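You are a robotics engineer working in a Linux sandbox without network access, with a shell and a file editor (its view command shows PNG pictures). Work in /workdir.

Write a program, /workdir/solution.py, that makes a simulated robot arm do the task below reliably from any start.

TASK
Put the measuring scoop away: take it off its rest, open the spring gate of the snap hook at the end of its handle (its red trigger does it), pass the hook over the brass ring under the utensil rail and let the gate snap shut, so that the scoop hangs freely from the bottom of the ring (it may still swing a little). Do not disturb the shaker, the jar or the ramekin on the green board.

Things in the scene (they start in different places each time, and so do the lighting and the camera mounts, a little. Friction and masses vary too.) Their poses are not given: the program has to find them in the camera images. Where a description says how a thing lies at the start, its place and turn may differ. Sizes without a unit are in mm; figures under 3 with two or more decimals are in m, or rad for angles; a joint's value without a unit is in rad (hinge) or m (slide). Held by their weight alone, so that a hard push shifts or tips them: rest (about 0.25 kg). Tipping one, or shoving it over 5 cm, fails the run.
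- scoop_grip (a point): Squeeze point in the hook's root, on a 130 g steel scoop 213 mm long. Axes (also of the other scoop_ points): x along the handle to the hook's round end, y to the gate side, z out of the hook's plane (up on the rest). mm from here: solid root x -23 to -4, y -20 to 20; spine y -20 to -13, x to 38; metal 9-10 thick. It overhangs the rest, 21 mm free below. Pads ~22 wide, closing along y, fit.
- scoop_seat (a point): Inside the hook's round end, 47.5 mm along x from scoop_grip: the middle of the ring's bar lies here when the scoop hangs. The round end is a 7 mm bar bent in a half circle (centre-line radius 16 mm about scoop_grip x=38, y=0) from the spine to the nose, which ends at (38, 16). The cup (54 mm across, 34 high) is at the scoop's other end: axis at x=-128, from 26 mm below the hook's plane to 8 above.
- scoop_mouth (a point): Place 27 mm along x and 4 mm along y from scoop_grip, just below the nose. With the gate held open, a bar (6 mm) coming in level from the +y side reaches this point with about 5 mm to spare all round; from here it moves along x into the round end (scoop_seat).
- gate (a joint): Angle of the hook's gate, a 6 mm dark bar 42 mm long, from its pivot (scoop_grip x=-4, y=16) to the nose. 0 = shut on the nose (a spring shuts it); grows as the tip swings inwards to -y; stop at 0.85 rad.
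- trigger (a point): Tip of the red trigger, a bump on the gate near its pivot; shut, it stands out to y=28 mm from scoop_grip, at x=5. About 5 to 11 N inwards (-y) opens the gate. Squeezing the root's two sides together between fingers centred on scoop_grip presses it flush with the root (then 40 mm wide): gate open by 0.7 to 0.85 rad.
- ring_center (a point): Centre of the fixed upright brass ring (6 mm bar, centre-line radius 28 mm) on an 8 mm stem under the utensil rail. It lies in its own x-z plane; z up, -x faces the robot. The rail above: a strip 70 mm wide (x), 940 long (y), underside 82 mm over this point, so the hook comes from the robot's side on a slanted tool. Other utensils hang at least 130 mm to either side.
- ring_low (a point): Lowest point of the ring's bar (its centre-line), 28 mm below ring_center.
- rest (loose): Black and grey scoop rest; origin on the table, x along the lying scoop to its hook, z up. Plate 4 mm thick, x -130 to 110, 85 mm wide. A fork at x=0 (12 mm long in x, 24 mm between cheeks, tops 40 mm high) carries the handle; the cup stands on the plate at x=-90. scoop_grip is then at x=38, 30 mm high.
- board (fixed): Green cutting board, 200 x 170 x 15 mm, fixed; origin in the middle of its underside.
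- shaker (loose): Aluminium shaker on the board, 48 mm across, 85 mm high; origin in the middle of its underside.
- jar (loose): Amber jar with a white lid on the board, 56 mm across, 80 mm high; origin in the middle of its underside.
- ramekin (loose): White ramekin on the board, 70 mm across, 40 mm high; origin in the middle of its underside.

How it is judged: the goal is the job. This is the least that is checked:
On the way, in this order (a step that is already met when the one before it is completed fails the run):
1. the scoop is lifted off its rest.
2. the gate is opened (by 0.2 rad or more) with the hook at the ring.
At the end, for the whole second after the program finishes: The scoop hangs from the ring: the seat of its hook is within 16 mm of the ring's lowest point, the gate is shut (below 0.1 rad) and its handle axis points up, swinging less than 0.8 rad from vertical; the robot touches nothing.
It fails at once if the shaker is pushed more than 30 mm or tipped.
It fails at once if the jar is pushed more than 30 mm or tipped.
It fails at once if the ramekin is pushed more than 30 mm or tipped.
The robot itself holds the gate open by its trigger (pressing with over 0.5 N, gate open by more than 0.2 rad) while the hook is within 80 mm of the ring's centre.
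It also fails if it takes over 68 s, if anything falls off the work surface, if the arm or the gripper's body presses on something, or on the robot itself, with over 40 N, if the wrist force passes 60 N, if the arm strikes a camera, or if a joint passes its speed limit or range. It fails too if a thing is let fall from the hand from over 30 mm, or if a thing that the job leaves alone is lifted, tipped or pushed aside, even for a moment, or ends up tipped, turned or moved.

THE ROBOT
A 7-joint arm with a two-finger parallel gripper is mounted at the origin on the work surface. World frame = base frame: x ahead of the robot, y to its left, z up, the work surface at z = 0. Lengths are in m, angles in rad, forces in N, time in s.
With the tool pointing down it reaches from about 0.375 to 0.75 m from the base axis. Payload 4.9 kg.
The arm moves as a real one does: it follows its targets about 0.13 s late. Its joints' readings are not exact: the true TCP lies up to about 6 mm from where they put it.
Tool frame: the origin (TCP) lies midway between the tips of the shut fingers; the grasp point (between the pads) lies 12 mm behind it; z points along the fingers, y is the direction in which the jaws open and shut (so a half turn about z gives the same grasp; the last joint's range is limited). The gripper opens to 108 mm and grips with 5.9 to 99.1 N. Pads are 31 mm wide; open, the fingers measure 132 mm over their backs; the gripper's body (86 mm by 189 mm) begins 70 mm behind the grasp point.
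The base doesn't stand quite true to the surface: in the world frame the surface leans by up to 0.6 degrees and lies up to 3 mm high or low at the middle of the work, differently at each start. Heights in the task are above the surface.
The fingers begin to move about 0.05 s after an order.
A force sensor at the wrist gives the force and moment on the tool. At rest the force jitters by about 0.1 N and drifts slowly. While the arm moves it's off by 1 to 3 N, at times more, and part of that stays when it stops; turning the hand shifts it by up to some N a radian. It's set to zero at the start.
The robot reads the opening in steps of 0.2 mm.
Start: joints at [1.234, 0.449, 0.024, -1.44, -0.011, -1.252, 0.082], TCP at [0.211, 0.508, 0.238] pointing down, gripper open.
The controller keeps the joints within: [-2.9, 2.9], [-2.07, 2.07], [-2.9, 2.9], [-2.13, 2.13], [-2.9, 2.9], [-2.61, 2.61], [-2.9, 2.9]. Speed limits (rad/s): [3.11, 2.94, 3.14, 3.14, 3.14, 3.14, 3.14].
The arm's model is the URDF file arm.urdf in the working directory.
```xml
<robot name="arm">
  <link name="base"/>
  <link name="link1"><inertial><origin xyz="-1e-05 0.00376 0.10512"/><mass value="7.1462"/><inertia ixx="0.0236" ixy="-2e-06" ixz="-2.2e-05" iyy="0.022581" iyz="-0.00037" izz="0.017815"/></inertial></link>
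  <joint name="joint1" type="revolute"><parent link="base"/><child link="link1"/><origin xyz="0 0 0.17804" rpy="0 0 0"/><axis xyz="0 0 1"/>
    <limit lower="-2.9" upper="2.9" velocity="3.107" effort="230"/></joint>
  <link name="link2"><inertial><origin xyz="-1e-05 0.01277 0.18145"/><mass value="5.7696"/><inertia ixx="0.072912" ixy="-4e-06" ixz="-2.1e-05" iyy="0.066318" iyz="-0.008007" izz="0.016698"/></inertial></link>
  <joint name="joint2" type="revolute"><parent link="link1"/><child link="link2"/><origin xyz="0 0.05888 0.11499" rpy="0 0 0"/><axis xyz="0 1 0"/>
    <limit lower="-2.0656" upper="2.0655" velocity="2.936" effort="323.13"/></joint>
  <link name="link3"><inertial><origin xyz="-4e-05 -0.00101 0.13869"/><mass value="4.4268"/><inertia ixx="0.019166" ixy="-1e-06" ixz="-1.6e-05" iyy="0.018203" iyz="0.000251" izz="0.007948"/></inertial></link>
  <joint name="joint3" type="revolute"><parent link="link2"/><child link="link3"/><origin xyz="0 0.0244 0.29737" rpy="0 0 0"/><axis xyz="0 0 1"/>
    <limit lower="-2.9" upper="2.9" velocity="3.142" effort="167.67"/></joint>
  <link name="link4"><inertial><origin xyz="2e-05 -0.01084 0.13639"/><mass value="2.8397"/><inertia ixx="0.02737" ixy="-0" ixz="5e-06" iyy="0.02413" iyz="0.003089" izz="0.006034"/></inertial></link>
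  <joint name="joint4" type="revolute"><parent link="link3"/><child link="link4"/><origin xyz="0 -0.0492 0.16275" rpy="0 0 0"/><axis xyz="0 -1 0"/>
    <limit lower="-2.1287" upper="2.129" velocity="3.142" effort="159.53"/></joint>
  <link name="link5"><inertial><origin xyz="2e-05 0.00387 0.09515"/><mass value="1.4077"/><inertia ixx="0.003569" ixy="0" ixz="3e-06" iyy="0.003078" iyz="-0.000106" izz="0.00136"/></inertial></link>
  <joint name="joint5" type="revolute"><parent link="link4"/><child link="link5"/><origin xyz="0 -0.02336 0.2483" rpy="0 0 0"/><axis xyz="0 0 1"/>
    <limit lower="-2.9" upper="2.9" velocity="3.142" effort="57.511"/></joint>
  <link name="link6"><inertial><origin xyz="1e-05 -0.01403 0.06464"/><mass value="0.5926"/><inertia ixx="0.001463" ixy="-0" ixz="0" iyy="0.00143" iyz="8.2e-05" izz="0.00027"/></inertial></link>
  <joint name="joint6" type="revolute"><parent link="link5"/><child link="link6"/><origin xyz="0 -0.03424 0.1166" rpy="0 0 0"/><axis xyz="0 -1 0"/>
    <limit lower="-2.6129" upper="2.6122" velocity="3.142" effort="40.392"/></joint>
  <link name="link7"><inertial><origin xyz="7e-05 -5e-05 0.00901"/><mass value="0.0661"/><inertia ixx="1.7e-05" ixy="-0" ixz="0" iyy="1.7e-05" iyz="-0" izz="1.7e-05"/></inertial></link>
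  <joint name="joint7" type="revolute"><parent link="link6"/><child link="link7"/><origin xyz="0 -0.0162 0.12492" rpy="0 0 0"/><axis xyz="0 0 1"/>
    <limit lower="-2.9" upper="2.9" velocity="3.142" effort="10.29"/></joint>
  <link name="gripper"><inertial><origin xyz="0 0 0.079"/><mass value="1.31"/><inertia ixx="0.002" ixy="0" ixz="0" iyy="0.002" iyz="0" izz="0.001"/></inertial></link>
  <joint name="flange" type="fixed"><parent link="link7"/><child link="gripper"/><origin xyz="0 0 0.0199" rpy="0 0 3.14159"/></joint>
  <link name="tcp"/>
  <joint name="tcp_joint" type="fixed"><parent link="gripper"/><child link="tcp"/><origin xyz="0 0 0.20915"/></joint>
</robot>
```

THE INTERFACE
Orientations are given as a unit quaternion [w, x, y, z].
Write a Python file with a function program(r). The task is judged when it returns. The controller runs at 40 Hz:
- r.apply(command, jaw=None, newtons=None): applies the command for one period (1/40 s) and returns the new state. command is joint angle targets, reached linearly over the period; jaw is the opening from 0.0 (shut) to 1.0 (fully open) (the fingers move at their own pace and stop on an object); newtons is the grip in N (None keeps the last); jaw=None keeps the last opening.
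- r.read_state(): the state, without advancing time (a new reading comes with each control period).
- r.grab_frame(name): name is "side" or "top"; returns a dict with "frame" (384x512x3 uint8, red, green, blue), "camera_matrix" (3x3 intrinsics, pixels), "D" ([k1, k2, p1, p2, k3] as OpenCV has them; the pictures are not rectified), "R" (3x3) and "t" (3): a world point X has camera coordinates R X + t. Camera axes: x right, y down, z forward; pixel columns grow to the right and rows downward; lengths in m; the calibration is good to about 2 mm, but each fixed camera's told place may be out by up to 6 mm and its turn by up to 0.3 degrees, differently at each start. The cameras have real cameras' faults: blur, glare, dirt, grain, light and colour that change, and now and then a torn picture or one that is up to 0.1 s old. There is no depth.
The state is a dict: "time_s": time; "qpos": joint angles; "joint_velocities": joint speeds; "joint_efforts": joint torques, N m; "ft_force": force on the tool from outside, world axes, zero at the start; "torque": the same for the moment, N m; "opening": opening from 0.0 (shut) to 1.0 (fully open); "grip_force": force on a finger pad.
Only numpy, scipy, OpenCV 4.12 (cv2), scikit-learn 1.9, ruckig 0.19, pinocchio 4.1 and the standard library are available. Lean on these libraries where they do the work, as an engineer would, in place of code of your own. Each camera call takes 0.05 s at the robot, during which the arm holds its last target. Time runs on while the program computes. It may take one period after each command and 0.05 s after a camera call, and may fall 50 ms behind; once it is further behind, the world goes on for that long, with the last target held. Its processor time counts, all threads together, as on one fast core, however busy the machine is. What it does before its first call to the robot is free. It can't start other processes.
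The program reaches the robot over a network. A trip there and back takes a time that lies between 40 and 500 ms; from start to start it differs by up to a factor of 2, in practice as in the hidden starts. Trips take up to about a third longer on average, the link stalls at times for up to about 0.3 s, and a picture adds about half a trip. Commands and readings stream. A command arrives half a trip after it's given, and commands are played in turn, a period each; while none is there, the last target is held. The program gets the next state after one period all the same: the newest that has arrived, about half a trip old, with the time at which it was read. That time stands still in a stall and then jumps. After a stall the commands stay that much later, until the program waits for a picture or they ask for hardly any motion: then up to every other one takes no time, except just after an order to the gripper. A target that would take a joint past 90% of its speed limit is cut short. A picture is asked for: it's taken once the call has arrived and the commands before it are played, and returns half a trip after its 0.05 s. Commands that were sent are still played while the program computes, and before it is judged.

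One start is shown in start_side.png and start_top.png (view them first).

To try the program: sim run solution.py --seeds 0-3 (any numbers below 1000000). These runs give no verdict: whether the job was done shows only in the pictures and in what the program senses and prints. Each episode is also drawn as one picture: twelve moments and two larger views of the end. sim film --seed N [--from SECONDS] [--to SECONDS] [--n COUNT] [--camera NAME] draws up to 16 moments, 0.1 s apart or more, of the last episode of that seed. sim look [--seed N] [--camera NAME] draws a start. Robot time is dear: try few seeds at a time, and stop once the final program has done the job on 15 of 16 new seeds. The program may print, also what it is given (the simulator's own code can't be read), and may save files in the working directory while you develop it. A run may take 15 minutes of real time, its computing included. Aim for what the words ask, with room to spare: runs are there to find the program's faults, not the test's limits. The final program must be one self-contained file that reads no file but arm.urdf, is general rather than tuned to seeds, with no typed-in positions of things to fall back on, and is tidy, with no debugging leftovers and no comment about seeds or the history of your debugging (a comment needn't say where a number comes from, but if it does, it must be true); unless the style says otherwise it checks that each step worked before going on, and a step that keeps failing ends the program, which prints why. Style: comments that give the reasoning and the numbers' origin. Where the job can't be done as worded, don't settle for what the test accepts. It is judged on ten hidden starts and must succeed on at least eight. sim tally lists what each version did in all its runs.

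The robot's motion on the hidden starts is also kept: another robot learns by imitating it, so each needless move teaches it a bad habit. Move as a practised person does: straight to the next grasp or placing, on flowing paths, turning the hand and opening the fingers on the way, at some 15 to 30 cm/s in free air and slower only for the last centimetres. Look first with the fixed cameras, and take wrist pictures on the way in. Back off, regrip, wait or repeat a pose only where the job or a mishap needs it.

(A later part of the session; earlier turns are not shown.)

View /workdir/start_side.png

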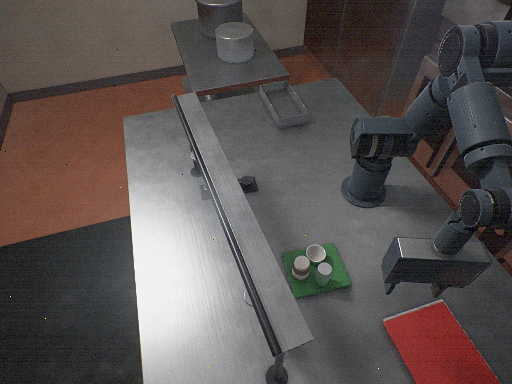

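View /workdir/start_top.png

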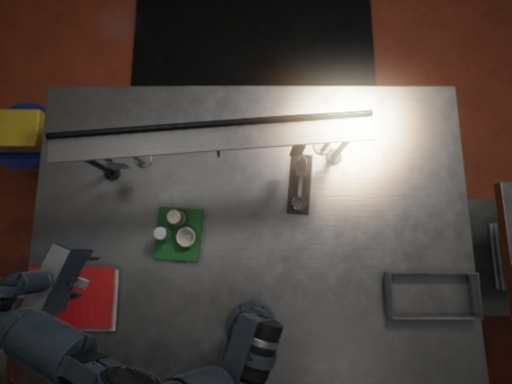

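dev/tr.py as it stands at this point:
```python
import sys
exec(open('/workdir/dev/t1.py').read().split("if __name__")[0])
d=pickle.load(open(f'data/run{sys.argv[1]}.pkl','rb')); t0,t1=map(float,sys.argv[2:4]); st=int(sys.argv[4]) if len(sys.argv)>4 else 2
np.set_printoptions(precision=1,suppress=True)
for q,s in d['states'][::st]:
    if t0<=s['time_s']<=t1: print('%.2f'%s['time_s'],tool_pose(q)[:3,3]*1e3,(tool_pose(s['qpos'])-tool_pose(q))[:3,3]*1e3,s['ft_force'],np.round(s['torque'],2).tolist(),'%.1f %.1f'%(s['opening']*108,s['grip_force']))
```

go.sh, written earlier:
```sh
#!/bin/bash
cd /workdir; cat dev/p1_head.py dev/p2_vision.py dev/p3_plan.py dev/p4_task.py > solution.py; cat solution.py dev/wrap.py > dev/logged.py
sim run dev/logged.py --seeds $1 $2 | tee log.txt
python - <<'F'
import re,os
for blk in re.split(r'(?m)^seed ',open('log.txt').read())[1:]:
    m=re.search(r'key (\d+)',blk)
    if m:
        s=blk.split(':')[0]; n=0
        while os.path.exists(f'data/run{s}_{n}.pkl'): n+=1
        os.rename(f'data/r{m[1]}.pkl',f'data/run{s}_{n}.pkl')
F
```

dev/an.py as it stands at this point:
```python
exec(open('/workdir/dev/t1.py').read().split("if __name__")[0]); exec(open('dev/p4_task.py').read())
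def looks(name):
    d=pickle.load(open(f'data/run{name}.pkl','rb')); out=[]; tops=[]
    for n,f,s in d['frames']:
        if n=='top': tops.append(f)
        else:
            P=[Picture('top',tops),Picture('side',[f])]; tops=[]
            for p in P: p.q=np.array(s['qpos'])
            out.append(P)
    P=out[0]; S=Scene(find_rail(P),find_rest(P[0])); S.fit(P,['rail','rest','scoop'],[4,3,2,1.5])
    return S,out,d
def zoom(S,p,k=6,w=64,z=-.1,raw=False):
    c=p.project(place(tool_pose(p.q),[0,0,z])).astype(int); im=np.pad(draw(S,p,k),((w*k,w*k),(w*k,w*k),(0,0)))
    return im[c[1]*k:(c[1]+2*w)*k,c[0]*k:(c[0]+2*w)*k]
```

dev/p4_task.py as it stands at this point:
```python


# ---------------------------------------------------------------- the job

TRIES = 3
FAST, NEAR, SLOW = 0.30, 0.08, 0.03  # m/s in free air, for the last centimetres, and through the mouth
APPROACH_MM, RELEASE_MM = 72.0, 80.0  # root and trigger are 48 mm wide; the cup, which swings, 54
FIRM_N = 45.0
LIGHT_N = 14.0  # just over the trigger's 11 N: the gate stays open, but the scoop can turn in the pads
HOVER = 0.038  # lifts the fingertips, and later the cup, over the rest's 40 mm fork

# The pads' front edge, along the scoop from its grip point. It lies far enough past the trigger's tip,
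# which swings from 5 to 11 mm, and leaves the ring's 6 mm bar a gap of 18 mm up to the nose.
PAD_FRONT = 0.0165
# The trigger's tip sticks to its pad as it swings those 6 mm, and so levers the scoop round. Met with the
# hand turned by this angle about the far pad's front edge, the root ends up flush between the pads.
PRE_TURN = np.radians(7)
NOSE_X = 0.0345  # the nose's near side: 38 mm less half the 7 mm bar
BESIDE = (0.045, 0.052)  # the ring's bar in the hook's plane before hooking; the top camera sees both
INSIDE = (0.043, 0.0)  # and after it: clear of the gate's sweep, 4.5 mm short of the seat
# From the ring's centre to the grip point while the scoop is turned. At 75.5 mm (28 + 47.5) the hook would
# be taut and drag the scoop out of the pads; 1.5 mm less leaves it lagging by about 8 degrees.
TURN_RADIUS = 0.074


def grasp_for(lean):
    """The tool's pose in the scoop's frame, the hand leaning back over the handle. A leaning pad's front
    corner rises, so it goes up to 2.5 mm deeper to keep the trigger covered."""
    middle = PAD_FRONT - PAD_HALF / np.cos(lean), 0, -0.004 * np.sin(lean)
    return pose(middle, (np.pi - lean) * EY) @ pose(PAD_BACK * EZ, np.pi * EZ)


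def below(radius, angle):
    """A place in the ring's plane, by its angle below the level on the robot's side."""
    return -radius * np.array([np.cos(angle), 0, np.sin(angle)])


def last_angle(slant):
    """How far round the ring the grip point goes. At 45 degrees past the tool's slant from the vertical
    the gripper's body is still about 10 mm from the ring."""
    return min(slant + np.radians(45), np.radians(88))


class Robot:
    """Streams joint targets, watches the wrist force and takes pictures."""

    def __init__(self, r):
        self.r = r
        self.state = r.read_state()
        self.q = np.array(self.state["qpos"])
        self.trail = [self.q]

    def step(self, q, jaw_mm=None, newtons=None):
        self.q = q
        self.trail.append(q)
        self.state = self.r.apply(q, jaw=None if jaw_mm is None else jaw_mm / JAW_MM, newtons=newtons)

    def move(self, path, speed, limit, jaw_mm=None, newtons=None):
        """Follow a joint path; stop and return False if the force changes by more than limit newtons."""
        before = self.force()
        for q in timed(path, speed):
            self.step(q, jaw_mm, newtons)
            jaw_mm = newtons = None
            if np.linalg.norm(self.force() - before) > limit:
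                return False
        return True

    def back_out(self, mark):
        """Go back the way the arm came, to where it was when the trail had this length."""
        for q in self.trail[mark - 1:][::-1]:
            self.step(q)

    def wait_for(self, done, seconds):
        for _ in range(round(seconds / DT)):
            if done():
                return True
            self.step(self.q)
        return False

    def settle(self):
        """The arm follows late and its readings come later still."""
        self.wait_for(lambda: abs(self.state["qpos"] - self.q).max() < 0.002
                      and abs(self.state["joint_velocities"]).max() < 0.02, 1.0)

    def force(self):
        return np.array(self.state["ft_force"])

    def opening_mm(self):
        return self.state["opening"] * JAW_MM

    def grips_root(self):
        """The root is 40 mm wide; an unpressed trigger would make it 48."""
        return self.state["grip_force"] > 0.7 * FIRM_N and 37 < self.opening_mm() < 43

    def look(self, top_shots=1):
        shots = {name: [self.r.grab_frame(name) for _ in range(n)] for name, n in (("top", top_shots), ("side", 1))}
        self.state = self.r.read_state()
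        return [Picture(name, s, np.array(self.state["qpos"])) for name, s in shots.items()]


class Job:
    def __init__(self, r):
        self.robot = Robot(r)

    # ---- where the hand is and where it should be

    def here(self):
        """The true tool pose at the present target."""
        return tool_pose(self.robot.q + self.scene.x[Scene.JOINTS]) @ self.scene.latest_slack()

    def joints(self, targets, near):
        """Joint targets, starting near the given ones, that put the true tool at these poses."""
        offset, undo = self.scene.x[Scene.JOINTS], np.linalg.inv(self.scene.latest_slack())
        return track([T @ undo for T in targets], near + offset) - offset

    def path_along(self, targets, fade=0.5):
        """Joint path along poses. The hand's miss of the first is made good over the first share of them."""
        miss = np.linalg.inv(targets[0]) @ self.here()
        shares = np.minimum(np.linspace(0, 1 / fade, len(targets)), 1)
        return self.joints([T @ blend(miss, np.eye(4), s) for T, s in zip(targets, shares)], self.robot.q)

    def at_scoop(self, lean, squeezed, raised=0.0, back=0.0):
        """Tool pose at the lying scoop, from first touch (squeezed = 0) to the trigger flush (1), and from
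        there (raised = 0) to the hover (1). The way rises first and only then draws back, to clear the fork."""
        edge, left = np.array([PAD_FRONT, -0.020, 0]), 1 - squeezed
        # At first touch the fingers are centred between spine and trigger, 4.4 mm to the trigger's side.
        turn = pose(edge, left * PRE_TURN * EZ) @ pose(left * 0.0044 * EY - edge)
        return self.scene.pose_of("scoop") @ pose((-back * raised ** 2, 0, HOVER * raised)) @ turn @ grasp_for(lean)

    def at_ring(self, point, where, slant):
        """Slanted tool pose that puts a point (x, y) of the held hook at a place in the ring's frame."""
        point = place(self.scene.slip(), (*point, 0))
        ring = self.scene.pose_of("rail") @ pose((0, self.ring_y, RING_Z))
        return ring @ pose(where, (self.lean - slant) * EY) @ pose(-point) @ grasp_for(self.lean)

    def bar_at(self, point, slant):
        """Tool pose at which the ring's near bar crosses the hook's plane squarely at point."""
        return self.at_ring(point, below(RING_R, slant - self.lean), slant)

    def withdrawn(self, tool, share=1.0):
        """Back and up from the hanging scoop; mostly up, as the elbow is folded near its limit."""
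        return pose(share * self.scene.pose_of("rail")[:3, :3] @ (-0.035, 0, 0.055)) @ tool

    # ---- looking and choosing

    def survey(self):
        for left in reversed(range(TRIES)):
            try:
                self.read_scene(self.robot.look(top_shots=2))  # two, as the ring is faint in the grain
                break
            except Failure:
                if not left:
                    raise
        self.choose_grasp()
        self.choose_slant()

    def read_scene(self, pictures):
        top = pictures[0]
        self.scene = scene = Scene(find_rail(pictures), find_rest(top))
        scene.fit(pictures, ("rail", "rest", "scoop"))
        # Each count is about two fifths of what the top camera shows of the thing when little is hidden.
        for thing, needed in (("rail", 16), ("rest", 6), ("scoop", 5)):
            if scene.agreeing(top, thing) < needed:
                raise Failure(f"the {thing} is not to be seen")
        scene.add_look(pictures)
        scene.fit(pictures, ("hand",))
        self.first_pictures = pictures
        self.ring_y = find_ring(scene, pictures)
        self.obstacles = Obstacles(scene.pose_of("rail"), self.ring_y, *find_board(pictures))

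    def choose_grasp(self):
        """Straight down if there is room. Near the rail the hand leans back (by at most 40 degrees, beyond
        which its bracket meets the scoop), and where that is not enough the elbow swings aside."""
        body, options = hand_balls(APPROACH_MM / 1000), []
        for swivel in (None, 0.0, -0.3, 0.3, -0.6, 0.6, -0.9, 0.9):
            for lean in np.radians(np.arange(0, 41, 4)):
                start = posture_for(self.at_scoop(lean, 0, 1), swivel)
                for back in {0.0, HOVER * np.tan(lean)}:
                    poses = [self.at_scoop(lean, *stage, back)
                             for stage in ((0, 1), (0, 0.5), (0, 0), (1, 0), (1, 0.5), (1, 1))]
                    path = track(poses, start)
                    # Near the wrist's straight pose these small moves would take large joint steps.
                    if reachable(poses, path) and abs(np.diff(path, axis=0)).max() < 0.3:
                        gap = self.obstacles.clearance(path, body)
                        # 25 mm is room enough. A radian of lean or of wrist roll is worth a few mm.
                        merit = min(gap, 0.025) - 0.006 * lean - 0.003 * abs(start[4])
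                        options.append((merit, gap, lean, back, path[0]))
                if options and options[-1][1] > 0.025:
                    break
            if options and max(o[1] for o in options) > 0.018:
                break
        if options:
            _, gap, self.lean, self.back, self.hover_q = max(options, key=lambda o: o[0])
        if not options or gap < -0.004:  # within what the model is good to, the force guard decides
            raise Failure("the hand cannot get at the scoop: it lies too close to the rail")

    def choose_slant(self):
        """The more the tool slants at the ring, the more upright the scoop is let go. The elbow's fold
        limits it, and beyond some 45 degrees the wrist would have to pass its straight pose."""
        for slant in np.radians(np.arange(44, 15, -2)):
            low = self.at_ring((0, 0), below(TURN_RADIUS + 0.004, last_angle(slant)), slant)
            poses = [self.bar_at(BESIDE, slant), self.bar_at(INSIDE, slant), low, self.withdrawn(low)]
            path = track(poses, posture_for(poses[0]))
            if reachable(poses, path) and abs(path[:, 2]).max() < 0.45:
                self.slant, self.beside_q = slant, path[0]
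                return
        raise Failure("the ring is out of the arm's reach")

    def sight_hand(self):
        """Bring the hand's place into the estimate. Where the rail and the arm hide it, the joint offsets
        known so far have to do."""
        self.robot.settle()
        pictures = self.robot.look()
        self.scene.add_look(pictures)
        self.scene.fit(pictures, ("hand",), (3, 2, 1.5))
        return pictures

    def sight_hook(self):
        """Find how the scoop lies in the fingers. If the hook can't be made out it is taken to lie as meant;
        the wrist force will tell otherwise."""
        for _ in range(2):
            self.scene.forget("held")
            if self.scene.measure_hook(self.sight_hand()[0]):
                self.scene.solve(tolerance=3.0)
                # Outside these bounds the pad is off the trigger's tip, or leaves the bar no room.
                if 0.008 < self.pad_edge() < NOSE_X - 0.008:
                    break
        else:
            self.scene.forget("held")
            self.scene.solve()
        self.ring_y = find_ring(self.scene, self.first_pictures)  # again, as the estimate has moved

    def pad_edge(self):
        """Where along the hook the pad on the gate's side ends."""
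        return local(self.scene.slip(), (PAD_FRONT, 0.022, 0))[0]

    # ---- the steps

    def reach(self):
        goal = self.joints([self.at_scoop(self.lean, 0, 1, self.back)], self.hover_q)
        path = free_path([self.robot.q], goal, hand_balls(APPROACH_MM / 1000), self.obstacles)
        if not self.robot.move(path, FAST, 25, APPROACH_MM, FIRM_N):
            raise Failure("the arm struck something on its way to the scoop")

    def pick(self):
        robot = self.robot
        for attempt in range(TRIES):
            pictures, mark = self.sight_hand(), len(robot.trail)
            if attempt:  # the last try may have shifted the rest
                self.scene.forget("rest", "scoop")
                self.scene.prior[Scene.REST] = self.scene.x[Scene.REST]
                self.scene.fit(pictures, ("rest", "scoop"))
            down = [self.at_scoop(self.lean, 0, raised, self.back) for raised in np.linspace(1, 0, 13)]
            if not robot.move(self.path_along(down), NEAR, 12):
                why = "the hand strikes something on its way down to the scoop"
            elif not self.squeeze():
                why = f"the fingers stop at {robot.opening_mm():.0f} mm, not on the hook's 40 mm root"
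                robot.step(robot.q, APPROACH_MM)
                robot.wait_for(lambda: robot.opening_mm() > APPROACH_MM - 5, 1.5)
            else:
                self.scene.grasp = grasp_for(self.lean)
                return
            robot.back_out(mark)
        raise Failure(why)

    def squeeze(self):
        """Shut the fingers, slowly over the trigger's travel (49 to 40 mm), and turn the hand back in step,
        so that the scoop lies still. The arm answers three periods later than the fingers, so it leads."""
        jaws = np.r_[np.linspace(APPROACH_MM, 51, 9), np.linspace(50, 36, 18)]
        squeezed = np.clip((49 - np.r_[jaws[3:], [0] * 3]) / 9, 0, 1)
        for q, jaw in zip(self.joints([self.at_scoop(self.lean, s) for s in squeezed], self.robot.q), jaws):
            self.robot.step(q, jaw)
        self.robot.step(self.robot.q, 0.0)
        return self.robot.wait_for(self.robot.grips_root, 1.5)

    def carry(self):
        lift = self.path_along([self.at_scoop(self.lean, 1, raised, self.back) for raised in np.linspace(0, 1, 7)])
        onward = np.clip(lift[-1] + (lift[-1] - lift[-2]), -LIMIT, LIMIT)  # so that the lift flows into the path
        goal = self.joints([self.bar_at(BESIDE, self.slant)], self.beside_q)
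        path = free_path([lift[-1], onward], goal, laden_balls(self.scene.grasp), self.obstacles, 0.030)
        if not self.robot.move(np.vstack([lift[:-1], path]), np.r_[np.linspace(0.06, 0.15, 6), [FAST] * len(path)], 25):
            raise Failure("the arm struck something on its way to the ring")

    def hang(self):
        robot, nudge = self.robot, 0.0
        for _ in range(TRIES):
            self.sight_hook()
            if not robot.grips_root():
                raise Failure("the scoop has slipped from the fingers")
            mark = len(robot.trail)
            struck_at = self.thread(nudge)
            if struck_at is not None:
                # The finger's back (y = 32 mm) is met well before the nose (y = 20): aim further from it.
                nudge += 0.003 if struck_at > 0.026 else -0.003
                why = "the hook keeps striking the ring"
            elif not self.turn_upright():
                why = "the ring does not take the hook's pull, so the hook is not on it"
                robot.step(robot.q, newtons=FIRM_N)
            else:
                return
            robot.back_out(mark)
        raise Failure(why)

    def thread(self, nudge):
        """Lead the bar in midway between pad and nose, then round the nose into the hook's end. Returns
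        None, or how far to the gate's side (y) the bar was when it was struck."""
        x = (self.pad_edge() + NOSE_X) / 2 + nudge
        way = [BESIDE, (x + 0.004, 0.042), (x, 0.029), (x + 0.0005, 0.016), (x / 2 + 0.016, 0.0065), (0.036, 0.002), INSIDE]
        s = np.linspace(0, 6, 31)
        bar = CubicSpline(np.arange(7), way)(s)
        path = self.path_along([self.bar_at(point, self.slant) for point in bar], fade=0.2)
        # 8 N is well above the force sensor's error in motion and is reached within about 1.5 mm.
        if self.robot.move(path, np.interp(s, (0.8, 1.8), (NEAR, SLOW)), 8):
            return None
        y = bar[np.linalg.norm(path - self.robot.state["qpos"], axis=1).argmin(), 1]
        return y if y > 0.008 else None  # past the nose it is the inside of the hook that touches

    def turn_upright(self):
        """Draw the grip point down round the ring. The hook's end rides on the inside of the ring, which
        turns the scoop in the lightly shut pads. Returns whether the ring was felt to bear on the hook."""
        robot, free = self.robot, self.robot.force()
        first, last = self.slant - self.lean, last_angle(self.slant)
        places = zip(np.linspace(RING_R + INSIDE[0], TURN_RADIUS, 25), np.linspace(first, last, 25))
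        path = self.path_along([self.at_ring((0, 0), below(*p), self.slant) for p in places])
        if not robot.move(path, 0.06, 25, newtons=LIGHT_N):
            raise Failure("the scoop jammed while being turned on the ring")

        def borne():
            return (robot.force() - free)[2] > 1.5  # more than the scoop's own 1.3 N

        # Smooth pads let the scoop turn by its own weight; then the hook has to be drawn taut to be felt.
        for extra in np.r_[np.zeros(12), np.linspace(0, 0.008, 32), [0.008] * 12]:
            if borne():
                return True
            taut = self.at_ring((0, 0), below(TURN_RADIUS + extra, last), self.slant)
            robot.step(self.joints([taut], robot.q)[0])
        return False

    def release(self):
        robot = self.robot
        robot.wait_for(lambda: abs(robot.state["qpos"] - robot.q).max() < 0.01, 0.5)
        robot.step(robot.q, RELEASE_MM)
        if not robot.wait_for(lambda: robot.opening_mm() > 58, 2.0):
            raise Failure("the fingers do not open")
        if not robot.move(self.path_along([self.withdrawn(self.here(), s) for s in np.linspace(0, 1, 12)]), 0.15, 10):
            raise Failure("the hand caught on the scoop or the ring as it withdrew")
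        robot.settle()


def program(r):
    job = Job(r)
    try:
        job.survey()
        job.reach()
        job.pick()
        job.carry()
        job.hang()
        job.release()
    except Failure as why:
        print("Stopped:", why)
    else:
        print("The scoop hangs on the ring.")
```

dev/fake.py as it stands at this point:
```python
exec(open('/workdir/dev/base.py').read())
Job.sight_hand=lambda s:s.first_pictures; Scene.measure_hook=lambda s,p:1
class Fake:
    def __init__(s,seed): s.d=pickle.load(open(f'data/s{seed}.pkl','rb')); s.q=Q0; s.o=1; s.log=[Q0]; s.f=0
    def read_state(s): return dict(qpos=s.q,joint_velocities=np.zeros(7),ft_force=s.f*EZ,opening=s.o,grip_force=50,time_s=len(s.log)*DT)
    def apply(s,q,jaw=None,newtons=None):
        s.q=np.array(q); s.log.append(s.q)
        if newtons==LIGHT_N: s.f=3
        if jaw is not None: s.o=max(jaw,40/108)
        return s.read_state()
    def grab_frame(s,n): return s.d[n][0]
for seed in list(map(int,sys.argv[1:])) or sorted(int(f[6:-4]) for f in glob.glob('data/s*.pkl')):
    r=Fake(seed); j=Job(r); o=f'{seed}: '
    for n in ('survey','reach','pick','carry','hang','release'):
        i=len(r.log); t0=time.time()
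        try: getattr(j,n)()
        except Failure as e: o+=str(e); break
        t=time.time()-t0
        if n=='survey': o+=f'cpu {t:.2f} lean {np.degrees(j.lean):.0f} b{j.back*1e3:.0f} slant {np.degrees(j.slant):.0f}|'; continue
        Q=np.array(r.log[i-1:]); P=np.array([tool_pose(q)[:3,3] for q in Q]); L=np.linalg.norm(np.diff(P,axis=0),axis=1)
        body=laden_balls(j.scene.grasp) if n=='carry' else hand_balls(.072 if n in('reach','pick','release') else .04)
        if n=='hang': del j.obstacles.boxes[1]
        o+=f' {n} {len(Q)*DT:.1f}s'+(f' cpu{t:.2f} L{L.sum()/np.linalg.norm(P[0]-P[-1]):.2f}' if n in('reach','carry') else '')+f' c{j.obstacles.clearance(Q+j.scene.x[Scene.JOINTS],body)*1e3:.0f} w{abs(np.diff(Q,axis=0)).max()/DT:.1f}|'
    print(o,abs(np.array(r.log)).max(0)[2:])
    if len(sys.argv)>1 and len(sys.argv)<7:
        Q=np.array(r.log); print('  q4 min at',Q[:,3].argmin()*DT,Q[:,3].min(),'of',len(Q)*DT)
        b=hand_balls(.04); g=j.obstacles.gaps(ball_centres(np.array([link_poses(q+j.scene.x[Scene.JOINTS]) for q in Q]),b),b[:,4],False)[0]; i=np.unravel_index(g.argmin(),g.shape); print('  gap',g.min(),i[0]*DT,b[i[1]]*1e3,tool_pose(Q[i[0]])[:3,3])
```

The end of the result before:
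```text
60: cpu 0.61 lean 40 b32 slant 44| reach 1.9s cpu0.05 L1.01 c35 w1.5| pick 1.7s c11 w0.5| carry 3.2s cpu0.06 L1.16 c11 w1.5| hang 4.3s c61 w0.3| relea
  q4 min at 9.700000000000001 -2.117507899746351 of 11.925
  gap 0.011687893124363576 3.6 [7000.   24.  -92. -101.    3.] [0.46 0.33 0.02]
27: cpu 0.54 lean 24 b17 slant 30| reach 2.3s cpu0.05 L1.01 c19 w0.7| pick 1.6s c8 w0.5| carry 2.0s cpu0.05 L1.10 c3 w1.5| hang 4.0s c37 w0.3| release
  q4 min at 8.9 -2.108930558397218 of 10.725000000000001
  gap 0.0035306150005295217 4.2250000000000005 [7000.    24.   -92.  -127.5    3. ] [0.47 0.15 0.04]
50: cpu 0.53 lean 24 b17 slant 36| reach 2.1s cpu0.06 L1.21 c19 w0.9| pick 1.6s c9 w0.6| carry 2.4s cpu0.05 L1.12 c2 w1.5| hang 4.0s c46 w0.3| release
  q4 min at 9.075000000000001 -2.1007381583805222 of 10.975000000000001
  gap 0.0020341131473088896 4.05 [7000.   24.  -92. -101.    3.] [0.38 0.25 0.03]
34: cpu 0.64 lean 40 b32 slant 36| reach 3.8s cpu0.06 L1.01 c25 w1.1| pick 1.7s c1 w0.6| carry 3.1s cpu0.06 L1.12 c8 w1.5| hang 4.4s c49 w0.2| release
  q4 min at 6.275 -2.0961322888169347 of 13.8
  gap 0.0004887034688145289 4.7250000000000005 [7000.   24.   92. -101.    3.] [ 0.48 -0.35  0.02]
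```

```bash
cd /workdir/dev; python - <<'E'
s=open('p4_task.py').read()
s=s.replace('''                    poses = [self.at_scoop(lean, *stage, back)
                             for stage in ((0, 1), (0, 0.5), (0, 0), (1, 0), (1, 0.5), (1, 1))]''','''                    poses = [self.at_scoop(lean, *stage, back) for stage in stages]''').replace('''        body, options = hand_balls(APPROACH_MM / 1000), []
''','''        body, options = hand_balls(APPROACH_MM / 1000), []
        heights = np.linspace(0, 1, 4)
        stages = [(0, h) for h in heights[::-1]] + [(1, h) for h in heights]  # down, squeeze, up
''')
s=s.replace('''            low = self.at_ring((0, 0), below(TURN_RADIUS + 0.004, last_angle(slant)), slant)
            poses = [self.bar_at(BESIDE, slant), self.bar_at(INSIDE, slant), low, self.withdrawn(low)]
''','''            poses = [self.bar_at(BESIDE, slant)] + [self.at_ring((0, 0), below(TURN_RADIUS + 0.004, angle), slant)
                                                    for angle in np.linspace(slant - self.lean, last_angle(slant), 5)]
            poses.append(self.withdrawn(poses[-1]))
''')
s=s.replace('''        self.q = q
        self.trail.append(q)
''','''        self.q = q = np.clip(q, -LIMIT, LIMIT)
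        self.trail.append(q)
''')
open('p4_task.py','w').write(s)
E
python fake.py 60 27 50 34 | cut -c1-150; ./go.sh 34,50,60,66
```

```text
60: cpu 0.71 lean 40 b32 slant 40| reach 1.9s cpu0.05 L1.01 c35 w1.5| pick 1.7s c11 w0.5| carry 3.0s cpu0.06 L1.16 c11 w1.5| hang 4.4s c55 w0.3| relea
  q4 min at 9.675 -2.0787343141859917 of 11.825000000000001
  gap 0.011687893335242675 3.6 [7000.   24.  -92. -101.    3.] [0.46 0.33 0.02]
27: cpu 0.60 lean 24 b17 slant 26| reach 2.3s cpu0.05 L1.01 c19 w0.7| pick 1.6s c8 w0.5| carry 2.0s cpu0.05 L1.10 c3 w1.5| hang 4.0s c31 w0.3| release
  q4 min at 3.35 -2.089267217393684 of 10.75
  gap 0.0035306671370227832 4.2250000000000005 [7000.    24.   -92.  -127.5    3. ] [0.47 0.15 0.04]
50: cpu 0.58 lean 24 b17 slant 32| reach 2.1s cpu0.07 L1.21 c19 w0.9| pick 1.6s c9 w0.6| carry 2.4s cpu0.05 L1.12 c2 w1.5| hang 4.0s c40 w0.3| release
  q4 min at 9.125 -2.0606318192678414 of 10.950000000000001
  gap 0.0020341354435857847 4.05 [7000.   24.  -92. -101.    3.] [0.38 0.25 0.03]
34: cpu 0.70 lean 40 b32 slant 36| reach 3.8s cpu0.06 L1.01 c25 w1.1| pick 1.7s c1 w0.6| carry 3.1s cpu0.07 L1.12 c8 w1.5| hang 4.4s c49 w0.2| release
  q4 min at 6.275 -2.0961322888169347 of 13.8
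  gap 0.0004887034688145289 4.7250000000000005 [7000.   24.   92. -101.    3.] [ 0.48 -0.35  0.02]
seed 34: ran (20.02 s, 1.07 s of it while the program computed)
  peaks (forces smoothed over 0.04 s; joint_speed as a share of its limit): {'wrist_N': 10.63, 'joint_speed': 0.47}
  printed:
    The scoop hangs on the ring.
    key 284125 survey@0.0 reach@1.4 pick@5.2 sight_hand@5.2 squeeze@7.3 carry@8.2 sight_hand@11.3 thread@12.3 turn_upright@14.4 release@16.6 end 18.6
    {'lean': 0.698, 'slant': 0.628, 'ring_y': 0.05, 'back': 0.032}
    held [-3.2  0.2 -0.4 20. ] ['held'] hand edges [11, 18, 18, 16, 23, 19]
    reach: dF 3.9 jaw 71.9; sight_hand: dF 10.4 jaw 71.9; squeeze: dF 10.0 jaw 39.7; carry: dF 3.7 jaw 39.7; sight_hand: dF 2.2 jaw 39.7; thread: dF 1.7 jaw 39.7; turn_upright: dF 4.8 jaw 40.2; release: dF 4.3 jaw 79.9; 
seed 50: ran (16.26 s, 0.94 s of it while the program computed)
  peaks (forces smoothed over 0.04 s; joint_speed as a share of its limit): {'wrist_N': 4.24, 'joint_speed': 0.49}
  printed:
    The scoop hangs on the ring.
    key 247825 survey@0.0 reach@1.2 pick@3.4 sight_hand@3.4 squeeze@5.0 carry@5.8 sight_hand@8.2 thread@9.3 turn_upright@11.4 release@13.2 end 14.8
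    {'lean': 0.419, 'slant': 0.559, 'ring_y': 0.027, 'back': 0.017}
    held [ 0.1  0.1 -0.   5.4] ['held'] hand edges [13, 21, 20, 7, 12, 20]
    reach: dF 3.2 jaw 71.9; sight_hand: dF 2.1 jaw 71.9; squeeze: dF 5.4 jaw 39.7; carry: dF 8.4 jaw 39.7; sight_hand: dF 2.6 jaw 39.7; thread: dF 1.2 jaw 39.7; turn_upright: dF 5.4 jaw 40.2; release: dF 4.8 jaw 79.9; 
seed 60: ran (17.7 s, 1.02 s of it while the program computed)
  peaks (forces smoothed over 0.04 s; joint_speed as a share of its limit): {'wrist_N': 6.15, 'joint_speed': 0.47}
  printed:
    The scoop hangs on the ring.
    key 030620 survey@0.0 reach@1.4 pick@3.2 sight_hand@3.2 squeeze@5.2 carry@6.0 sight_hand@9.1 thread@10.2 turn_upright@12.3 release@14.5 end 16.3
    {'lean': 0.698, 'slant': 0.698, 'ring_y': 0.007, 'back': 0.032}
    held [ 3.7  0.4  0.3 36.3] ['held'] hand edges [13, 18, 18, 13, 18, 21]
    reach: dF 4.3 jaw 71.9; sight_hand: dF 3.2 jaw 71.9; squeeze: dF 3.0 jaw 39.7; carry: dF 6.7 jaw 39.7; sight_hand: dF 2.5 jaw 39.7; thread: dF 1.6 jaw 39.7; turn_upright: dF 7.3 jaw 40.4; release: dF 4.4 jaw 79.9; 
seed 66: ran (19.69 s, 1.01 s of it while the program computed)
  peaks (forces smoothed over 0.04 s; joint_speed as a share of its limit): {'wrist_N': 3.37, 'joint_speed': 0.47}
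  printed:
    The scoop hangs on the ring.
    key 786603 survey@0.0 reach@1.6 pick@4.8 sight_hand@4.8 squeeze@6.8 carry@7.6 sight_hand@11.1 thread@12.3 turn_upright@14.4 release@16.6 end 18.2
    {'lean': 0.698, 'slant': 0.593, 'ring_y': 0.063, 'back': 0.032}
    held [ -1.4  -0.1  -0.3 -14.1] ['held'] hand edges [8, 19, 7, 21, 22, 20]
    reach: dF 5.0 jaw 71.9; sight_hand: dF 3.3 jaw 71.9; squeeze: dF 1.6 jaw 39.7; carry: dF 3.2 jaw 39.7; sight_hand: dF 1.2 jaw 39.7; thread: dF 1.3 jaw 39.7; turn_upright: dF 5.8 jaw 40.2; release: dF 3.3 jaw 79.9; 
seed 34 drawn, picture: /workdir/pics/film_42_34.png
seed 50 drawn, picture: /workdir/pics/film_42_50.png
seed 60 drawn, picture: /workdir/pics/film_42_60.png
seed 66 drawn, picture: /workdir/pics/film_42_66.png
4 run
```

```bash
cd /workdir; sed -i "s#exec(open('/workdir/dev/t1.py').read().split(\"if __name__\")\[0\])#exec(open('/workdir/dev/base.py').read())#" dev/tr.py; python dev/tr.py 34_0 6.6 8.7 4
cat > dev/ev.py <<'E'
exec(open('/workdir/dev/base.py').read())
rows=[]
for seed in sys.argv[1:]:
    d=pickle.load(open(sorted(glob.glob(f'data/run{seed}_*.pkl'))[-1],'rb')); n,f,s=[x for x in d['frames'] if x[0]=='top'][-1]; p=Picture('top',[f],s['qpos'])
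    S=Scene(np.zeros(3),np.zeros(3)); S.x=d['x']; ring=place(S.pose_of('rail'),[0,d['info']['ring_y'],RING_Z])
    def cut(im,c,w,size=250):
        c=np.round(c).astype(int); im=np.pad(im,((w,w),(w,w),(0,0)))[c[1]:c[1]+2*w,c[0]:c[0]+2*w].astype('float32'); return cv2.resize(np.clip((im-im.min())*255/np.ptp(im),0,255).astype('uint8'),(size,size),interpolation=cv2.INTER_CUBIC)
    film=cv2.imread(max(glob.glob(f'pics/film_*_{seed}.png'),key=os.path.getmtime))[675:,:,::-1]; k=600/512
    ps=Picture('side',[d['frames'][-1][1]],0); low=ring-.07*EZ
    a=cut(p.rgb,p.project(place(tool_pose(p.q),[.02,-.012,0])),18); cv2.putText(a,seed,(3,20),0,.7,(255,255,0),2)
    rows.append(np.hstack([a,cut(film[:,:600],p.project(low)*k,24),cut(film[:,600:],ps.project(low)*k,44)]))
if len(rows)%2: rows.append(rows[0]*0)
save('a',np.vstack([np.hstack(rows[i:i+2]) for i in range(0,len(rows),2)]))
E
python dev/ev.py 34 50 60 66 6 0
```

View /workdir/pics/a.png

View /workdir/pics/film_42_66.png

```text
6.63 [ 460.9 -348.3   51.9] [-9.7 -1.3  5.6] [1.2 0.7 0.4] [-0.16, 0.86, -0.02] 71.9 0.0
6.74 [ 467.4 -347.8   47.5] [-13.8  -1.9   8.7] [0.8 0.7 0.8] [-0.15, 0.88, -0.03] 71.9 0.0
6.81 [ 473.7 -347.2   42.6] [-17.3  -2.2  12.2] [0.9 1.  0.8] [-0.13, 0.86, -0.03] 71.9 0.0
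6.94 [ 479.3 -346.7   36.9] [-14.8  -1.5  13.1] [0.8 0.4 0.1] [-0.16, 0.83, -0.02] 71.9 0.0
7.04 [ 483.3 -346.5   30. ] [-12.4  -0.7  15.1] [1.8 1.5 0.4] [-0.15, 0.86, -0.03] 71.9 0.0
7.14 [ 485.2 -346.4   23.6] [-8.6 -0.2 16. ] [ 1.6  0.4 -0.1] [-0.15, 0.82, -0.02] 71.9 0.0
7.23 [ 485.4 -346.4   20.5] [-4.6 -0.1 13.3] [1.1 0.8 0.1] [-0.15, 0.82, -0.03] 71.9 0.0
7.34 [ 485.5 -346.4   20. ] [-1.8 -0.2  6.4] [-8.6 -0.3  1.9] [-0.43, 1.38, -0.91] 71.9 0.0
7.44 [ 485.5 -346.4   20. ] [-1.7 -0.7  1.1] [-8.  -1.4  2.3] [-0.46, 1.38, -0.88] 71.9 0.0
7.53 [ 485.5 -346.4   20. ] [-1.6 -0.8 -0.9] [-8.7 -0.9  3.1] [-0.44, 1.38, -0.87] 71.9 0.0
7.64 [ 486.6 -347.2   20. ] [-2.7 -0.1 -1.2] [-8.8  0.2  1.8] [-0.28, 1.53, -0.79] 65.3 0.0
7.74 [ 487.7 -348.2   20. ] [-3.7  0.7 -1.2] [-7.4  1.   0.5] [-0.1, 1.57, -0.53] 55.7 0.0
7.84 [ 488.5 -349.    20. ] [-2.6  0.8 -1.2] [1.7 0.2 0.8] [-0.17, 0.85, -0.05] 49.4 0.0
7.95 [ 488.5 -349.    20. ] [-0.5  1.5 -0.9] [ 1.6  1.8 -0.8] [-0.05, 0.97, 0.02] 45.6 7.1
8.04 [ 488.5 -349.    20. ] [ 0.4  1.1 -0.8] [ 2.2  0.6 -0.6] [-0.05, 0.96, -0.04] 42.8 13.4
8.11 [ 488.5 -349.    20. ] [ 0.8  1.4 -0.5] [ 1.9  1.  -0.6] [-0.02, 0.97, 0.02] 40.9 14.0
8.30 [ 488.5 -349.    20.3] [ 0.1 -0.2 -0.8] [ 1.8  0.6 -0.8] [-0.07, 0.97, -0.03] 39.7 45.0
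8.38 [ 488.4 -349.    22.9] [ 0.1 -0.2 -3.3] [ 1.7  0.9 -1.2] [-0.07, 0.98, -0.03] 39.7 45.0
8.52 [ 487.2 -349.    27.9] [ 1.3 -0.2 -7.9] [ 1.3  0.6 -1.1] [-0.05, 1.0, -0.02] 39.7 45.0
8.62 [ 483.2 -349.2   35.7] [  5.3   0.2 -13.9] [ 1.5  0.1 -1.8] [-0.05, 0.99, -0.02] 39.7 45.0
```

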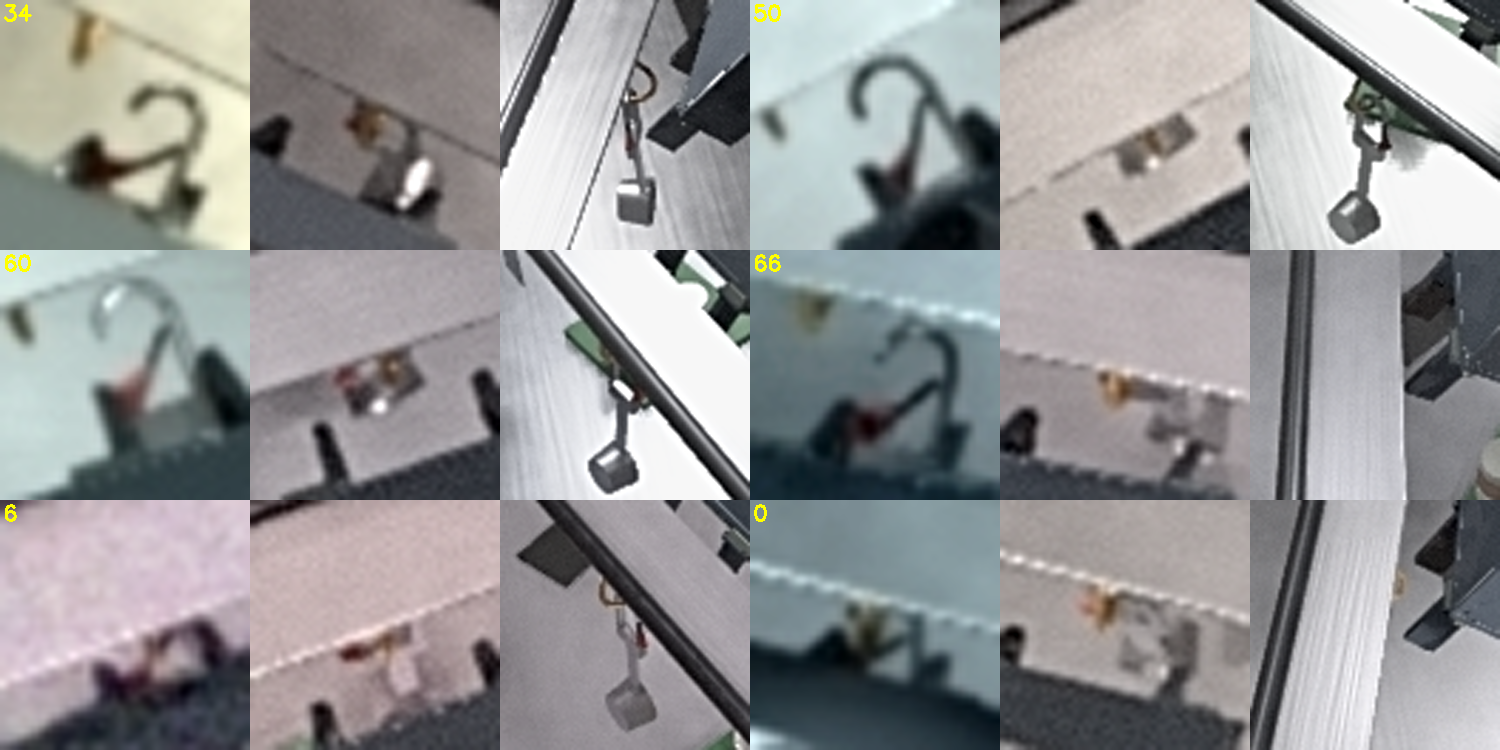

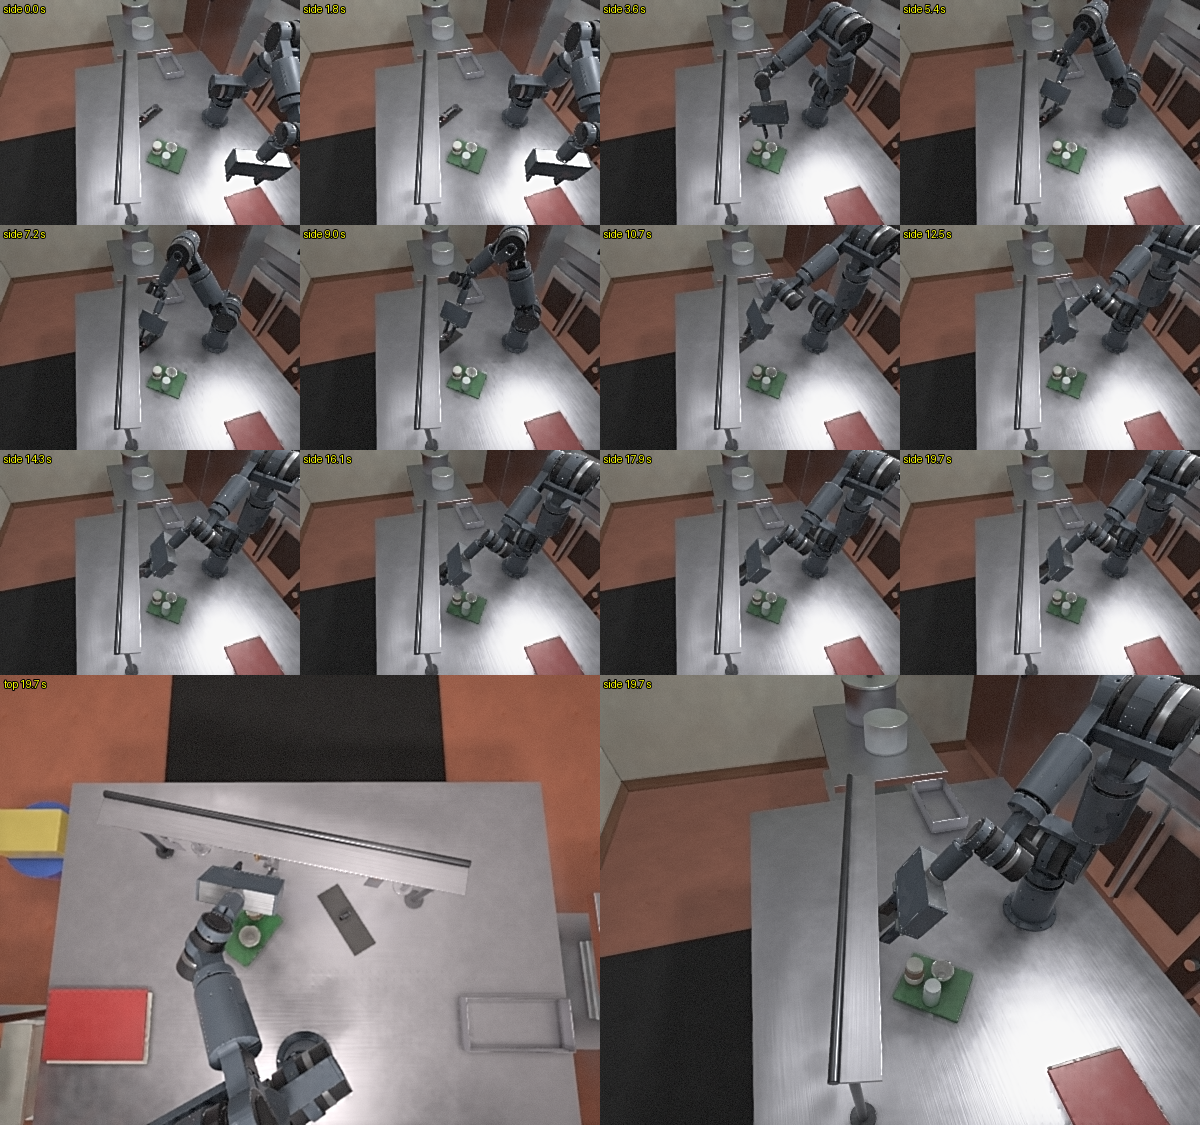

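```bash
cd /workdir; sim film --seed 66 --from 15.0 --to 16.5 --n 16 --camera side; python dev/tr.py 66_0 14.4 17 3 | cut -c1-110; cat > dev/t16.py <<'E'
exec(open('/workdir/dev/base.py').read())
d=pickle.load(open('data/run66_0.pkl','rb')); S=Scene(np.zeros(3),np.zeros(3)); S.x=d['x']; p=Picture('top',[d['frames'][0][1]],Q0)
i,j=np.mgrid[:300,:300]*.001
X=place(S.pose_of('rail'),np.stack([-i,d['info']['ring_y']+.15-j,0*i+.095],-1)); im=np.clip(sample(p.rgb,p.project(X,S.camera_pose(p)))*1.5,0,255).astype('uint8'); im[::50,::4]=255; im[::4,::50]=255
f=cv2.imread('pics/film_42_66.png')[...,::-1]
save('a',np.hstack([cv2.resize(im,(600,600)),cv2.resize(f[130:180,140:190],(450,600),interpolation=cv2.INTER_CUBIC),cv2.resize(f[580:630,1040:1090],(450,600),interpolation=cv2.INTER_CUBIC)]))
E
python dev/t16.py
```

View /workdir/pics/a.png

```text
picture: /workdir/pics/part_3_66.png
14.46 [538.  137.  290.3] [ 3.5 -1.8 -0.3] [-0.5  0.5 -2. ] [0.13, 0.86, 0.0] 39.7 45.0
14.51 [537.9 137.  289.8] [ 2.3 -1.1  0.4] [-0.3  0.4 -2.1] [0.13, 0.84, 0.01] 39.7 45.0
14.62 [537.8 137.1 288.1] [ 0.8 -0.2  2.5] [ 0.3  0.4 -1.7] [0.14, 0.87, 0.01] 40.2 14.0
14.68 [537.5 137.1 285.3] [0.7 0.  5.3] [ 0.1  0.3 -1.7] [0.15, 0.85, -0.0] 40.2 14.0
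14.74 [537.4 137.1 281.3] [ 0.7 -0.1  9.1] [ 0.4  0.3 -1.6] [0.13, 0.82, 0.0] 40.2 14.0
14.84 [537.5 137.1 276.8] [ 0.3  0.1 12.7] [ 0.2  0.6 -1.7] [0.13, 0.83, -0.01] 40.2 14.0
14.91 [537.9 137.  272.3] [-0.2  0.5 15.5] [ 0.3  0.1 -0.9] [0.15, 0.84, 0.02] 40.2 14.0
14.99 [538.6 136.9 267.8] [-1.   0.5 16.2] [-0.  -0.8 -0.3] [0.14, 0.83, -0.01] 40.2 14.0
15.06 [539.5 136.7 263.4] [-2.1  0.5 16.6] [ 0.4 -0.4 -0.7] [0.14, 0.85, 0.01] 40.2 14.0
15.13 [540.7 136.4 259.1] [-3.1  0.6 16.2] [-0.3 -0.5 -0.8] [0.13, 0.87, 0.01] 40.2 14.0
15.19 [542.2 136.1 254.9] [-4.   0.9 17.1] [ 0.8 -0.5  0.4] [0.0, 0.44, -0.03] 40.2 14.0
15.27 [543.9 135.7 250.7] [-4.9  1.2 16.9] [ 2.1 -0.   0.5] [0.0, 0.36, -0.03] 40.2 14.0
15.36 [545.9 135.3 246.7] [-5.8  1.3 15.5] [ 1.6 -0.3  0.6] [-0.03, 0.31, -0.06] 40.2 14.0
15.43 [548.1 134.8 242.8] [-6.7  1.5 15.1] [ 1.8 -0.5  0.3] [-0.06, 0.23, -0.06] 40.2 14.0
15.51 [550.6 134.3 239.1] [-7.7  1.8 14.6] [ 0.5 -0.4  0.5] [-0.02, 0.32, -0.07] 40.2 14.0
15.57 [553.3 133.8 235.5] [-8.9  2.3 14.5] [ 1.1 -0.1  0.5] [-0.04, 0.41, -0.05] 40.2 14.0
15.66 [556.2 133.2 232.2] [-9.6  2.5 13.4] [0.6 0.4 0.1] [0.05, 0.54, -0.03] 40.2 14.0
15.73 [559.3 132.6 229. ] [-10.3   2.5  12.8] [0.2 0.1 0.1] [0.05, 0.53, -0.04] 40.2 14.0
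15.80 [562.6 131.9 226. ] [-11.4   2.5  12.5] [ 0.8 -0.1  0.6] [-0.02, 0.32, -0.06] 40.2 14.0
15.88 [566.1 131.2 223.2] [-11.9   2.5  11.2] [0.6 0.5 0. ] [0.07, 0.53, 0.0] 40.2 14.0
15.96 [569.7 130.5 220.6] [-13.    2.4  10.1] [-1.2  0.2 -0.6] [0.09, 0.56, -0.0] 40.2 14.0
16.02 [573.5 129.7 218.3] [-14.5   2.6  10. ] [ 0.3 -0.3  0.1] [0.03, 0.45, -0.01] 40.2 14.0
16.12 [577.4 128.9 216.2] [-13.9   2.7   8.6] [ 0.5 -0.1 -0.2] [0.02, 0.41, -0.03] 40.2 14.0
16.18 [581.4 128.1 214.4] [-14.7   2.9   8.2] [0.1 1.  1.5] [0.01, 0.38, -0.02] 40.2 14.0
16.25 [585.5 127.3 212.8] [-15.5   3.1   7.6] [-0.6  1.1  1.7] [0.02, 0.45, -0.05] 40.2 14.0
16.32 [589.  126.5 211.7] [-15.3   3.    6.4] [-0.9 -0.   1.7] [0.06, 0.58, -0.02] 40.2 14.0
16.41 [591.5 126.  211. ] [-13.4   2.6   4.8] [-1.5  0.6  1.8] [0.06, 0.56, -0.02] 40.2 14.0
16.48 [593.  125.7 210.6] [-10.8   1.8   3.5] [-0.9  0.7  1.2] [0.1, 0.56, 0.02] 40.2 14.0
16.56 [593.4 125.6 210.5] [-7.   0.9  2.4] [0.3 0.8 1.5] [0.08, 0.38, 0.01] 40.2 14.0
16.62 [593.4 125.6 210.5] [-4.2  0.3  1.3] [-1.3  0.6  1.8] [0.09, 0.61, 0.0] 40.2 14.0
16.71 [593.4 125.6 210.5] [-1.9 -0.1  0.2] [-0.3  0.2  0.8] [0.1, 0.69, 0.0] 40.2 14.0
16.77 [593.4 125.6 210.5] [-0.8 -0.3 -0.1] [-1.6  0.4  1.3] [0.09, 0.7, -0.03] 40.2 14.0
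16.85 [593.4 125.6 210.5] [-0.3 -0.3 -0.1] [ 0.1  0.2 -1.8] [0.09, 0.94, -0.02] 41.1 6.9
16.92 [593.4 125.6 210.5] [-0.3 -0.3 -0.2] [-0.2  0.3 -1.6] [0.17, 0.98, -0.01] 47.5 1.1
```

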